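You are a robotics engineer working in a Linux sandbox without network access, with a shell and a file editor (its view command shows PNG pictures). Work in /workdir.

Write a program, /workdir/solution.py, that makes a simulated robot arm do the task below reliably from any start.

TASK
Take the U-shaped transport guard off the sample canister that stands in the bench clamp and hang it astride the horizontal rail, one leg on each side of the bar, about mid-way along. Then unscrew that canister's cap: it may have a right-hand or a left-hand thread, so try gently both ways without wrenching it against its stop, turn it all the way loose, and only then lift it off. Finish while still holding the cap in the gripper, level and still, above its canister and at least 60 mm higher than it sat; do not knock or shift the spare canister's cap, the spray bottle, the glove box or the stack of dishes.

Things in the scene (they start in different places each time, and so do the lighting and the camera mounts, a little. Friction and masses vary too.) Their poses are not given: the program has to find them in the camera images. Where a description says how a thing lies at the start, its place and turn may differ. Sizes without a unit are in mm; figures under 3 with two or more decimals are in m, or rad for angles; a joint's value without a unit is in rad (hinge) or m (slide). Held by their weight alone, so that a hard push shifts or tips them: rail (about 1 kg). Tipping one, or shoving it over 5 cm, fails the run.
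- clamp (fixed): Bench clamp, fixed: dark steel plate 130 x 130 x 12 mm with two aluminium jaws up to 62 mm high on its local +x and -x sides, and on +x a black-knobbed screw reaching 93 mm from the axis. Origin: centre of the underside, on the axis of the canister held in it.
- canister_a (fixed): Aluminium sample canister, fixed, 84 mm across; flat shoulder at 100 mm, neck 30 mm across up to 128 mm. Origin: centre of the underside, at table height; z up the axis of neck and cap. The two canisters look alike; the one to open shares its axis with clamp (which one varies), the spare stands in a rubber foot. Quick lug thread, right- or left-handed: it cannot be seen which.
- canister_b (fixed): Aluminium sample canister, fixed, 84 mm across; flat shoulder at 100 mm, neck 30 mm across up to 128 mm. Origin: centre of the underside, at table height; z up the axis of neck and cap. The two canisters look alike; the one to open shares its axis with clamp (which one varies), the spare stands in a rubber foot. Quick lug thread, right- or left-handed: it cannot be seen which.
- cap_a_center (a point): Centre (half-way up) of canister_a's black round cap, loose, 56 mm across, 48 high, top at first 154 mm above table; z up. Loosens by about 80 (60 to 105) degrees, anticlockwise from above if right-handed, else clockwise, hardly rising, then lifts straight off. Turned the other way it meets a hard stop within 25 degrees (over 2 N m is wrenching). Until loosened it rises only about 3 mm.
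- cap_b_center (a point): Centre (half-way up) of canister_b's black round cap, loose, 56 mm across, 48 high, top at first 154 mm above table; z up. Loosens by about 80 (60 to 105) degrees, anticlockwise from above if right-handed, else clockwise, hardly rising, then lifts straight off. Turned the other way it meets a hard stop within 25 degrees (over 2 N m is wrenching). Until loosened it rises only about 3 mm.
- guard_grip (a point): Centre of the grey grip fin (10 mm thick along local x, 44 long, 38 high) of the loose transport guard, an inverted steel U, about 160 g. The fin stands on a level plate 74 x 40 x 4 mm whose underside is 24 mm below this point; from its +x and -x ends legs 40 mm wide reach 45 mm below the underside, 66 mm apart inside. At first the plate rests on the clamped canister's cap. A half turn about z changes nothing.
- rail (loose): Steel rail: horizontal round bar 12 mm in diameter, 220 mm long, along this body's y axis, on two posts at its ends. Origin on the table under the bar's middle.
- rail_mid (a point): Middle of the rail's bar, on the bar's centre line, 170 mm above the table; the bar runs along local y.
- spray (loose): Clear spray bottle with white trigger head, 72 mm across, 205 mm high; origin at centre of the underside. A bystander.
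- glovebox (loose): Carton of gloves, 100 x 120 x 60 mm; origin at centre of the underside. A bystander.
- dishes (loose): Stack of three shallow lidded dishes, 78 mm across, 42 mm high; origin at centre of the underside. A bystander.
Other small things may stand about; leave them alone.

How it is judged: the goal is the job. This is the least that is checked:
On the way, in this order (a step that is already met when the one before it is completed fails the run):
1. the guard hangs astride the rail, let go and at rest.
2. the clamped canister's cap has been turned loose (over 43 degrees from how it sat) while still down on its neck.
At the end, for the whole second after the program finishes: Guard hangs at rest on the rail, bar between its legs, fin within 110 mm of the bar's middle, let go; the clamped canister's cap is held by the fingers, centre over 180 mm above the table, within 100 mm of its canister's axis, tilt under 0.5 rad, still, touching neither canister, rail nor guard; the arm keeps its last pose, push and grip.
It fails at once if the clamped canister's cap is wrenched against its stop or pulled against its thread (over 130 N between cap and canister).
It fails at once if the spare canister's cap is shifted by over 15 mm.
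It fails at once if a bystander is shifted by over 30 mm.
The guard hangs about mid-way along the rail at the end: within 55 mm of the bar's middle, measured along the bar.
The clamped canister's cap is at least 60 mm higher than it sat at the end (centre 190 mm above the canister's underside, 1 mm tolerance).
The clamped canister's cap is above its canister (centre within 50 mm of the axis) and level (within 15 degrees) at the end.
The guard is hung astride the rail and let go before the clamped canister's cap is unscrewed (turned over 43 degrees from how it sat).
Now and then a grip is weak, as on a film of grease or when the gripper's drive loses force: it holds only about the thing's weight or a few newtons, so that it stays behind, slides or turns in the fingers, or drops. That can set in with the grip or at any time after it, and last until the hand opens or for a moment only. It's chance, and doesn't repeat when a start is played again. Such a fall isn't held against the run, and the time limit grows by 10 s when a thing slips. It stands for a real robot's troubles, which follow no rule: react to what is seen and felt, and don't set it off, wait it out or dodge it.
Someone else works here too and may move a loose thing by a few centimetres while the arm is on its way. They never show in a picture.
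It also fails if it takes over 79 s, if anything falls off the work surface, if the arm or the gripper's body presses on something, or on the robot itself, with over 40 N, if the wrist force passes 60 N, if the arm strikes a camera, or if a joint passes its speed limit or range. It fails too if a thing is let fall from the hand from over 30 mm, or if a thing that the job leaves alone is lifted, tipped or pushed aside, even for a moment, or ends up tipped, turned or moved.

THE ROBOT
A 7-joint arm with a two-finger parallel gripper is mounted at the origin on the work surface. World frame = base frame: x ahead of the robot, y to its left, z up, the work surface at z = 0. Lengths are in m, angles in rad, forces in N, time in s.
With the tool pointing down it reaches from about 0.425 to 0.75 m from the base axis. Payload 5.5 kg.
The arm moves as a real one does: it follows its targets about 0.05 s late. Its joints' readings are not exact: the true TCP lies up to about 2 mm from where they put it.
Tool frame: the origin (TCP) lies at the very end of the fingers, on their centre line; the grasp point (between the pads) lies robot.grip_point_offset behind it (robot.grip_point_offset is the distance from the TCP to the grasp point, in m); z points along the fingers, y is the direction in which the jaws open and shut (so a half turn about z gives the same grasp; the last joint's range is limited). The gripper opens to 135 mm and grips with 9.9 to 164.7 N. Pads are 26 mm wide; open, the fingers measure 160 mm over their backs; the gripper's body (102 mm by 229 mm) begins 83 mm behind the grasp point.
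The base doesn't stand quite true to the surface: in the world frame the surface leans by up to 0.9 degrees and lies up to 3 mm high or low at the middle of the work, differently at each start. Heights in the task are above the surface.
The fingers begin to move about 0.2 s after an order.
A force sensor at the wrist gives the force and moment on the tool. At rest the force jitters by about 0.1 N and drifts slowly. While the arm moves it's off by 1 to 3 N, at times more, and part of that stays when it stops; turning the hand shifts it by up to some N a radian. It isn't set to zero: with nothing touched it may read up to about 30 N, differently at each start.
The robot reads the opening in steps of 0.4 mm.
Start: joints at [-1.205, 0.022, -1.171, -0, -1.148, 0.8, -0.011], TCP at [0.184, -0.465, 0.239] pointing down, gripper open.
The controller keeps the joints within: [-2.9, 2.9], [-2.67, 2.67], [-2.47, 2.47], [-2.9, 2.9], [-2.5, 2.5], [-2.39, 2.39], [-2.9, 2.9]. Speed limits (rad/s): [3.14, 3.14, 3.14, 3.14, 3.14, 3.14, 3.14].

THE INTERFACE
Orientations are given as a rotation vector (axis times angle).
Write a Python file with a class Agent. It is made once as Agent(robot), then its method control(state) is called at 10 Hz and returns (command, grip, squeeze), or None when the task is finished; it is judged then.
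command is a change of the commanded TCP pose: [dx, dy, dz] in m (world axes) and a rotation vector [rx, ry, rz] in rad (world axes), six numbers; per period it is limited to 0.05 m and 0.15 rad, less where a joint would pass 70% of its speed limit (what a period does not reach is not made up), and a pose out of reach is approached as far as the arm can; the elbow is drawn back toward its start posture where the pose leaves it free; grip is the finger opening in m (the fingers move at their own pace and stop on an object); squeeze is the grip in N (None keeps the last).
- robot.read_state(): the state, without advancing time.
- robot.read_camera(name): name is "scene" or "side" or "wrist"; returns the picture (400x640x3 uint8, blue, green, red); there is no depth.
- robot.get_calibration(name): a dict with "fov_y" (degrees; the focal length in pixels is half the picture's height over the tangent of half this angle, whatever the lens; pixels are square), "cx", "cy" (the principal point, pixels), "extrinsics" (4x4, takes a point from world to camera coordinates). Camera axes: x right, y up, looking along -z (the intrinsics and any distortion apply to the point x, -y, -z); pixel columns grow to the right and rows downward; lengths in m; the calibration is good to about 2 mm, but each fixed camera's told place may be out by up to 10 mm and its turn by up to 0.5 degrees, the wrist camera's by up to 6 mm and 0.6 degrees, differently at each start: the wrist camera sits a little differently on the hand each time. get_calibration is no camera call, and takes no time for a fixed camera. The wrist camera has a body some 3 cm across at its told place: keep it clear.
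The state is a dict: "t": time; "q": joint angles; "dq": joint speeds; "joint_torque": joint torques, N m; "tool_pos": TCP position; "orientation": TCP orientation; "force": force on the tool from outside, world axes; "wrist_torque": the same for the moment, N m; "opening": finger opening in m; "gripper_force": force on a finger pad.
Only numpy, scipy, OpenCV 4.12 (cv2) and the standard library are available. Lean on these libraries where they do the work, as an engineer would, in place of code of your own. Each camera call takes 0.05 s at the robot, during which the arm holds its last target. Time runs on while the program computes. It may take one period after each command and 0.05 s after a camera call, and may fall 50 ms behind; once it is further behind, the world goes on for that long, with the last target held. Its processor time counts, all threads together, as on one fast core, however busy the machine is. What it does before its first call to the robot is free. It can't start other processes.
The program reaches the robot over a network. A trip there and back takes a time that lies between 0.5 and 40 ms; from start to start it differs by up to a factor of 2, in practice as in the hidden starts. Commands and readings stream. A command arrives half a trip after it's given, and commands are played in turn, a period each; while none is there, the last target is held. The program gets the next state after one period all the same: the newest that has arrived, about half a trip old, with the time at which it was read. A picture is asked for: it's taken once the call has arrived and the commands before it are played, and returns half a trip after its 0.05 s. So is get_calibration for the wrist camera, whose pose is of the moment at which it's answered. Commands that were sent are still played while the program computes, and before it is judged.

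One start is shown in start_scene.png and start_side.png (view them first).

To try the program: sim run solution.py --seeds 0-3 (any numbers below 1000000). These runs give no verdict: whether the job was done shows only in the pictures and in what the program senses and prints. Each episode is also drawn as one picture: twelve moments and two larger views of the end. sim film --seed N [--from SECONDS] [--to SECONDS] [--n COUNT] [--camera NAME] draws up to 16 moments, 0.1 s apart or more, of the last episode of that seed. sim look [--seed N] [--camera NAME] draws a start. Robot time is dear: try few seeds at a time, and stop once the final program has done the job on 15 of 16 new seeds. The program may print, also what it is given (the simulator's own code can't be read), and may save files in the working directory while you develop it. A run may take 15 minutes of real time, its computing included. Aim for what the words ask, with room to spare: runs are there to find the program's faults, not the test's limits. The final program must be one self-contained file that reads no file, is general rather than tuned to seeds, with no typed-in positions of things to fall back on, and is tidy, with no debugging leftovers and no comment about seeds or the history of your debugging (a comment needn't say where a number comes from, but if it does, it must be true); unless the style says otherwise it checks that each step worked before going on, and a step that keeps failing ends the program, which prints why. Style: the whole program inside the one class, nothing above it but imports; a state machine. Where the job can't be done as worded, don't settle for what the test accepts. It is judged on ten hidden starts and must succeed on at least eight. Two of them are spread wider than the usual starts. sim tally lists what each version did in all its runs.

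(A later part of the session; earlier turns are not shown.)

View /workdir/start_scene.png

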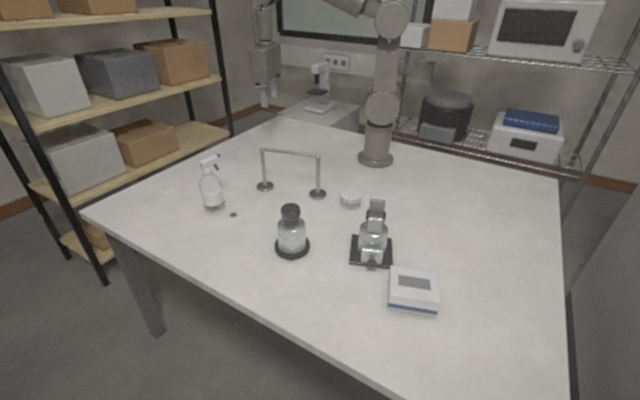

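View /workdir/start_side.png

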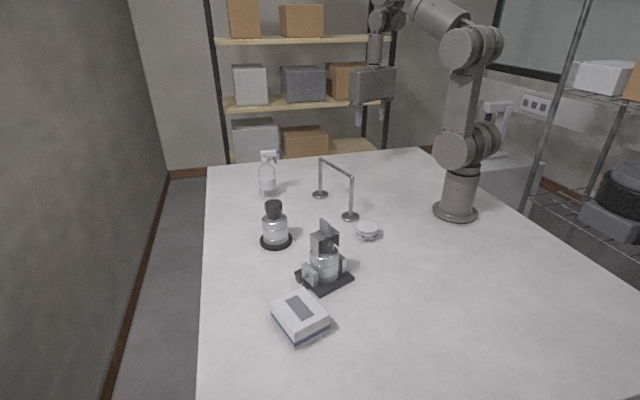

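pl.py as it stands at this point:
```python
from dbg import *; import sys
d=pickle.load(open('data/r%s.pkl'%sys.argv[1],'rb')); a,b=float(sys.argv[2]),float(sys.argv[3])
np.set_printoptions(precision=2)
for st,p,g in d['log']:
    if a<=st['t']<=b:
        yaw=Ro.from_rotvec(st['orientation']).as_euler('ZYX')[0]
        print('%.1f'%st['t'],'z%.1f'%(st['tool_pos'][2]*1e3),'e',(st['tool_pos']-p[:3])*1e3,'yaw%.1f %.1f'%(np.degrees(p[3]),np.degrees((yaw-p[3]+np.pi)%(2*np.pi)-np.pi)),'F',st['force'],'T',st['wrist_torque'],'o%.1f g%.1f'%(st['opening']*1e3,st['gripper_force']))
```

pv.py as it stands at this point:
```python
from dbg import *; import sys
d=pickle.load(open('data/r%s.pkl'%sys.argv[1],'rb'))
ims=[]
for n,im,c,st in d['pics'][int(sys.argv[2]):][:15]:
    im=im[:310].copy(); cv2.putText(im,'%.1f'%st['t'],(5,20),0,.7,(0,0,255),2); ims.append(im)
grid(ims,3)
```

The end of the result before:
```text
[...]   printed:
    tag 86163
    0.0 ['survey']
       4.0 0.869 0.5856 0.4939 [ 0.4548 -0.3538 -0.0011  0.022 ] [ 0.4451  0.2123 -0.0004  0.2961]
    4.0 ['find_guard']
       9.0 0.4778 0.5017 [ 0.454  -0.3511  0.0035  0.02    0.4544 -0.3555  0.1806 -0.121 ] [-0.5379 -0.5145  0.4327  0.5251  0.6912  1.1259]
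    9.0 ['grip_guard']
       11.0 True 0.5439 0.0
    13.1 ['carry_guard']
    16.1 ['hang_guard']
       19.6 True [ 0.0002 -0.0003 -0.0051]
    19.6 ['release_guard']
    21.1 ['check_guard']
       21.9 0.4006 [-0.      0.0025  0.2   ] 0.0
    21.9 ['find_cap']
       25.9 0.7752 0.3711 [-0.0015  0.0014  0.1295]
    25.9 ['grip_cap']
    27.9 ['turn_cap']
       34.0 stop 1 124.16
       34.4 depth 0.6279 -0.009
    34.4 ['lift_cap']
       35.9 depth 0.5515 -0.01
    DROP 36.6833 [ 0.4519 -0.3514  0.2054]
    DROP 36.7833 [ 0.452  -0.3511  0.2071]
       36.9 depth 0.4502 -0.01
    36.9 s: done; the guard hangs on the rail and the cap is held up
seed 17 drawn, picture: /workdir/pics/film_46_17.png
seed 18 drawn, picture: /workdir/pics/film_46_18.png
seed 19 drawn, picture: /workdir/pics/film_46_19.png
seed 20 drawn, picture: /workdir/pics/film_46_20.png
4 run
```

```bash
cd /workdir; sim film --seed 18 --from 39.8 --to 45.8 --n 16 --camera wrist; python3 pl.py 43092 39.7 44.5 | cut -c1-130; python3 pl.py 00350 11 12.7
```

```text
picture: /workdir/pics/part_0_18.png
39.8 z153.0 e [ 0.52 -0.24 -8.5 ] yaw46.0 0.0 F [-3.51 -7.61 -0.31] T [-0.01 -0.    0.27] o55.4 g40.0
39.9 z157.2 e [  0.05   0.02 -13.87] yaw46.0 0.0 F [-3.69 -7.62 -0.32] T [-0.01  0.02  0.27] o55.4 g40.0
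40.0 z165.5 e [  0.17   0.02 -15.95] yaw46.0 0.0 F [-2.86 -7.52  0.15] T [-0.02  0.    0.26] o55.4 g40.0
40.1 z176.0 e [  0.4   -0.03 -15.08] yaw46.0 0.0 F [-3.51 -7.5   0.2 ] T [-0.02 -0.01  0.26] o55.4 g40.0
40.2 z186.8 e [ 0.51 -0.07  1.3 ] yaw46.0 0.0 F [-3.87 -7.45  0.48] T [-0.01 -0.    0.25] o63.0 g0.0
40.4 z193.4 e [ 0.64 -0.12 20.11] yaw46.0 0.1 F [-2.56 -7.7   2.32] T [-0.08 -0.16  0.26] o59.2 g0.0
40.5 z185.3 e [-1.2   0.73 24.18] yaw46.0 0.1 F [-4.03 -6.78  1.61] T [-0.    0.02  0.26] o40.7 g0.0
40.6 z170.6 e [-1.81  1.02 15.03] yaw46.0 0.1 F [-3.43 -6.84  0.1 ] T [-0.02 -0.02  0.26] o20.7 g0.0
40.7 z159.2 e [-2.31  1.25  3.63] yaw46.0 0.1 F [-3.87 -7.33 -0.48] T [-0.01  0.    0.27] o3.8 g0.0
40.8 z155.4 e [-1.34  0.8  -0.15] yaw46.0 0.1 F [-3.85 -7.49 -0.47] T [-0.03 -0.03  0.27] o0.4 g0.0
40.9 z155.5 e [-0.8   0.56  1.91] yaw46.0 0.1 F [-3.62 -7.65  0.06] T [-0.03 -0.04  0.27] o0.4 g0.0
41.0 z155.6 e [-0.15  0.26  4.04] yaw46.0 0.1 F [-4.08 -7.31  0.89] T [-0.01 -0.01  0.28] o0.4 g0.0
41.1 z153.6 e [0.07 0.16 4.02] yaw46.0 0.1 F [-3.7  -7.41  0.34] T [-0.02 -0.02  0.28] o0.4 g0.0
41.2 z151.5 e [0.08 0.16 3.9 ] yaw46.0 0.1 F [-3.77 -7.17 -0.03] T [-0.02 -0.02  0.26] o0.4 g0.0
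41.3 z149.5 e [0.16 0.12 3.89] yaw46.0 0.1 F [-3.85 -7.13  0.25] T [-0.01 -0.01  0.26] o0.4 g0.0
41.4 z147.5 e [0.22 0.09 3.93] yaw46.0 0.1 F [-3.75 -7.    0.68] T [-0.02 -0.01  0.26] o0.4 g0.0
41.5 z145.6 e [0.27 0.07 3.99] yaw46.0 0.1 F [-4.07 -7.26  0.48] T [-0.01 -0.01  0.26] o0.4 g0.0
41.6 z143.7 e [0.31 0.05 4.07] yaw46.0 0.1 F [-3.75 -7.47  0.65] T [-0.01  0.    0.27] o0.4 g0.0
41.7 z141.8 e [0.34 0.03 4.16] yaw46.0 0.1 F [-4.09 -7.49  0.6 ] T [-0.02  0.01  0.27] o0.4 g0.0
41.8 z139.8 e [0.37 0.02 4.26] yaw46.0 0.1 F [-4.03 -7.41  0.97] T [-0.01  0.01  0.27] o0.4 g0.0
41.9 z138.0 e [ 0.4  -0.    4.38] yaw46.0 0.1 F [-3.72 -6.71  0.73] T [ 0.02 -0.01  0.25] o0.4 g0.0
42.0 z136.1 e [ 0.27 -0.39  4.5 ] yaw46.0 0.0 F [-3.68 -7.35  0.33] T [-0.02 -0.01  0.26] o0.4 g0.0
42.1 z134.2 e [ 0.24 -0.56  4.65] yaw46.0 0.0 F [-3.82 -7.04  0.7 ] T [-0.01  0.    0.24] o0.4 g0.0
42.2 z132.4 e [ 0.27 -0.62  4.8 ] yaw46.0 0.0 F [-3.79 -7.22  0.86] T [-0.02  0.01  0.27] o0.4 g0.0
42.3 z130.5 e [ 0.31 -0.63  4.96] yaw46.0 0.0 F [-4.11 -7.09  0.47] T [-0.01 -0.    0.26] o0.4 g0.0
42.4 z128.7 e [ 0.36 -0.65  3.14] yaw46.0 0.0 F [-4.79 -7.16 10.43] T [0.05 0.11 0.26] o0.4 g6.3
42.5 z128.7 e [ 0.36 -0.66  3.11] yaw46.0 0.0 F [-9.   -4.61 23.72] T [0.71 1.05 0.29] o0.4 g11.5
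42.6 z128.7 e [ 0.36 -0.66  3.11] yaw46.0 0.0 F [-9.17 -4.78 25.82] T [0.68 1.09 0.29] o0.4 g12.8
42.7 z128.7 e [ 0.08 -0.42  3.06] yaw46.0 0.0 F [-17.8    6.94  32.83] T [3.56 3.27 0.32] o9.8 g16.3
42.8 z128.1 e [ 0.19 -0.59  2.53] yaw46.0 0.0 F [-5.06 -7.08 -0.02] T [0.01 0.12 0.26] o28.7 g0.0
42.9 z127.6 e [ 0.33 -0.64  2.03] yaw46.0 0.0 F [-4.11 -7.15  0.59] T [0.   0.01 0.26] o49.0 g0.0
43.0 z127.5 e [ 0.26 -0.61  1.94] yaw46.0 0.0 F [-4.24 -7.23  0.61] T [-0.01  0.01  0.26] o69.0 g0.0
43.1 z127.5 e [ 0.25 -0.6  -2.39] yaw46.0 0.0 F [-4.23 -7.13  0.59] T [-0.01 -0.    0.26] o86.3 g0.0
43.2 z127.5 e [  0.26  -0.61 -14.19] yaw46.0 0.0 F [-3.77 -7.45  1.26] T [-0.05 -0.06  0.27] o89.7 g0.0
43.3 z131.1 e [  1.75  -1.28 -27.81] yaw46.0 0.0 F [-3.07 -7.64 -1.21] T [-0.04 -0.06  0.27] o90.1 g0.0
43.4 z145.9 e [  2.69  -1.71 -34.06] yaw46.0 0.0 F [-3.47 -7.94  0.07] T [-0.01 -0.    0.25] o90.1 g0.0
43.5 z165.2 e [  2.83  -1.77 -37.63] yaw46.0 0.0 F [-3.42 -7.09  0.33] T [-0.02  0.01  0.27] o90.1 g0.0
43.6 z187.7 e [  3.23  -1.95 -37.98] yaw46.0 0.0 F [-3.87 -7.11  0.2 ] T [-0.02 -0.01  0.27] o90.1 g0.0
43.7 z210.8 e [  3.35  -2.   -35.88] yaw46.0 0.0 F [-3.96 -7.31  0.23] T [-0.02 -0.    0.26] o90.1 g0.0
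43.8 z233.1 e [  3.4   -2.01 -30.8 ] yaw46.0 -0.0 F [-4.14 -8.13  0.61] T [-0.03 -0.    0.28] o90.1 g0.0
43.9 z252.8 e [  2.79  -1.73 -22.89] yaw46.0 -0.0 F [-3.82 -7.39  0.49] T [-0.02 -0.02  0.27] o90.1 g0.0
44.0 z267.8 e [  1.56  -1.16 -12.17] yaw46.0 -0.0 F [-3.15 -7.49  1.6 ] T [-0.02  0.01  0.26] o90.1 g0.0
44.1 z276.7 e [ 0.24 -0.55 -3.28] yaw46.0 -0.0 F [-4.59 -7.08  1.81] T [0.02 0.08 0.26] o90.1 g0.0
44.2 z279.7 e [ 0.22 -0.55 -0.32] yaw46.0 -0.0 F [-3.78 -7.23  1.1 ] T [-0.02 -0.    0.27] o90.1 g0.0
44.3 z279.7 e [-0.16 -0.38 -0.19] yaw46.7 -0.7 F [-3.67 -7.33  0.55] T [-0.01 -0.01  0.27] o90.1 g0.0
44.4 z279.8 e [-1.11  0.    0.27] yaw48.6 -2.6 F [-3.88 -7.28  0.66] T [-0.01  0.01  0.25] o90.1 g0.0
11.1 z173.2 e [  1.99   0.83 -11.69] yaw116.0 0.0 F [10.24  1.73 -4.17] T [-0.12  0.59 -0.01] o9.8 g6.9
11.2 z181.1 e [  3.35   1.45 -15.45] yaw116.0 0.0 F [10.6   1.6  -4.37] T [-0.06  0.49 -0.01] o9.8 g6.9
11.3 z190.9 e [  1.81   0.75 -18.83] yaw116.0 0.0 F [ 9.91  1.85 -4.36] T [-0.08  0.5  -0.01] o9.8 g6.9
11.4 z202.9 e [ 1.22  0.49 -6.76] yaw116.0 0.0 F [10.43  0.87 -3.65] T [-0.06  0.49 -0.02] o4.1 g0.0
11.5 z212.0 e [1.06 0.41 2.32] yaw116.0 0.0 F [10.06  0.98 -1.18] T [-0.08  0.54 -0.02] o0.4 g0.0
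11.6 z211.4 e [0.76 0.28 1.73] yaw116.0 0.0 F [ 9.97  1.24 -3.25] T [-0.08  0.53 -0.01] o0.4 g0.0
11.7 z211.1 e [0.51 0.16 1.41] yaw116.0 0.0 F [ 9.82  1.62 -3.4 ] T [-0.01  0.55 -0.02] o10.2 g0.0
11.8 z211.0 e [ 0.6  -0.26  1.29] yaw116.0 -0.0 F [10.28  1.29 -3.36] T [-0.07  0.52 -0.02] o29.0 g0.0
11.9 z210.9 e [ 0.54 -0.45 -6.09] yaw116.0 -0.0 F [10.31  1.11 -3.28] T [-0.07  0.53 -0.02] o42.6 g0.0
12.0 z212.0 e [  0.2   -0.62 -22.44] yaw116.0 -0.0 F [10.57  1.86 -4.72] T [-0.06  0.5  -0.01] o44.9 g0.0
12.1 z222.4 e [ -0.46  -0.91 -32.87] yaw116.0 -0.0 F [10.41  0.94 -4.26] T [-0.06  0.51 -0.01] o44.9 g0.0
12.2 z241.5 e [ -0.95  -1.13 -31.18] yaw116.0 -0.0 F [10.8   1.43 -3.36] T [-0.05  0.48 -0.02] o44.9 g0.0
12.3 z261.3 e [ -2.48  -1.82 -18.71] yaw116.0 -0.0 F [ 9.92  2.27 -3.12] T [-0.09  0.53 -0.  ] o44.9 g0.0
12.4 z275.4 e [-2.77 -1.94 -4.62] yaw116.0 -0.0 F [10.06  0.85 -2.32] T [-0.09  0.54 -0.  ] o44.9 g0.0
12.5 z280.1 e [-1.6  -1.41  0.15] yaw116.0 -0.0 F [ 9.95  1.57 -2.57] T [-0.09  0.49 -0.  ] o44.9 g0.0
12.6 z280.1 e [-0.94 -1.07  0.24] yaw116.8 -0.8 F [ 9.66  1.83 -3.5 ] T [-0.08  0.51  0.  ] o44.9 g0.0
12.7 z280.3 e [-0.34 -0.71  0.84] yaw119.0 -3.0 F [ 9.7   1.42 -3.13] T [-0.08  0.5  -0.02] o44.9 g0.0
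```

View /workdir/pics/part_0_18.png

```bash
cd /workdir; python3 pl.py 00350 10 11.2; python3 pv.py 43092 16
```

View /workdir/m.png

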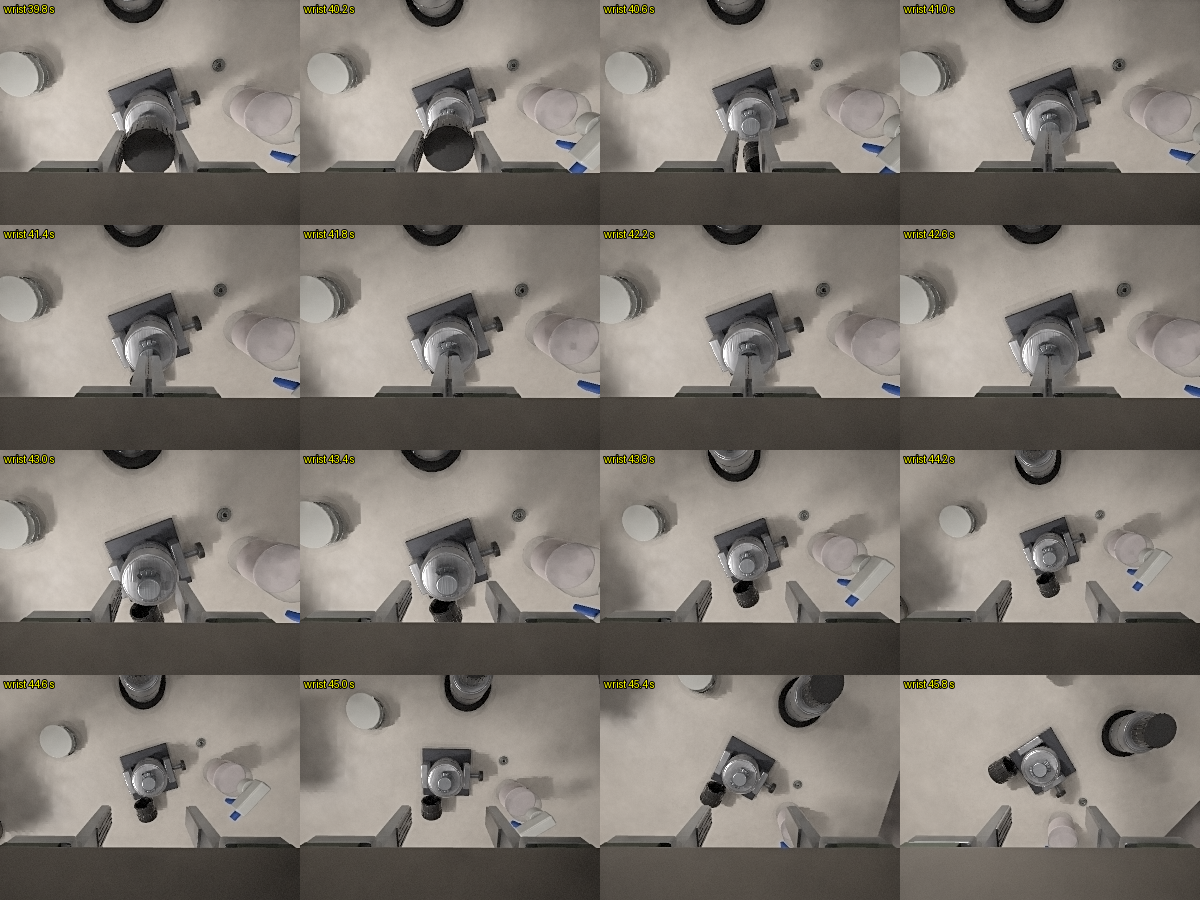

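```text
10.1 z167.9 e [-0.25 -0.19  0.58] yaw116.0 0.0 F [ 9.99  1.23 -2.94] T [-0.07  0.5  -0.02] o59.9 g0.0
10.3 z167.9 e [-0.35 -0.24  0.53] yaw116.0 0.0 F [ 9.95  1.31 -3.01] T [-0.07  0.5  -0.02] o59.9 g0.0
10.4 z167.8 e [-0.77 -0.43  0.44] yaw116.0 0.0 F [ 9.59  0.99 -2.96] T [-0.07  0.52 -0.01] o59.9 g0.0
10.5 z167.7 e [-0.66 -0.38  0.34] yaw116.0 0.0 F [10.07  1.22 -3.46] T [-0.06  0.49 -0.02] o50.5 g0.0
10.6 z167.6 e [-0.64 -0.37  0.29] yaw116.0 0.0 F [10.12  1.08 -3.26] T [-0.06  0.52 -0.03] o31.7 g0.0
10.7 z167.6 e [-0.79 -0.44  0.23] yaw116.0 0.0 F [11.54  1.72 -3.13] T [ 0.03  0.3  -0.02] o11.7 g0.1
10.8 z167.5 e [-0.95 -0.51  0.2 ] yaw116.0 0.0 F [10.55  1.4  -1.65] T [ 0.02  0.33 -0.02] o9.8 g30.0
10.9 z167.6 e [-1.1  -0.58 -1.97] yaw116.0 0.0 F [10.73  1.26 -3.16] T [-0.03  0.45 -0.03] o9.8 g30.0
11.0 z168.8 e [-0.8  -0.44 -6.91] yaw116.0 0.0 F [ 9.53  1.27 -3.81] T [-0.1   0.56 -0.02] o9.8 g7.0
11.1 z173.2 e [  1.99   0.83 -11.69] yaw116.0 0.0 F [10.24  1.73 -4.17] T [-0.12  0.59 -0.01] o9.8 g6.9
11.2 z181.1 e [  3.35   1.45 -15.45] yaw116.0 0.0 F [10.6   1.6  -4.37] T [-0.06  0.49 -0.01] o9.8 g6.9
```

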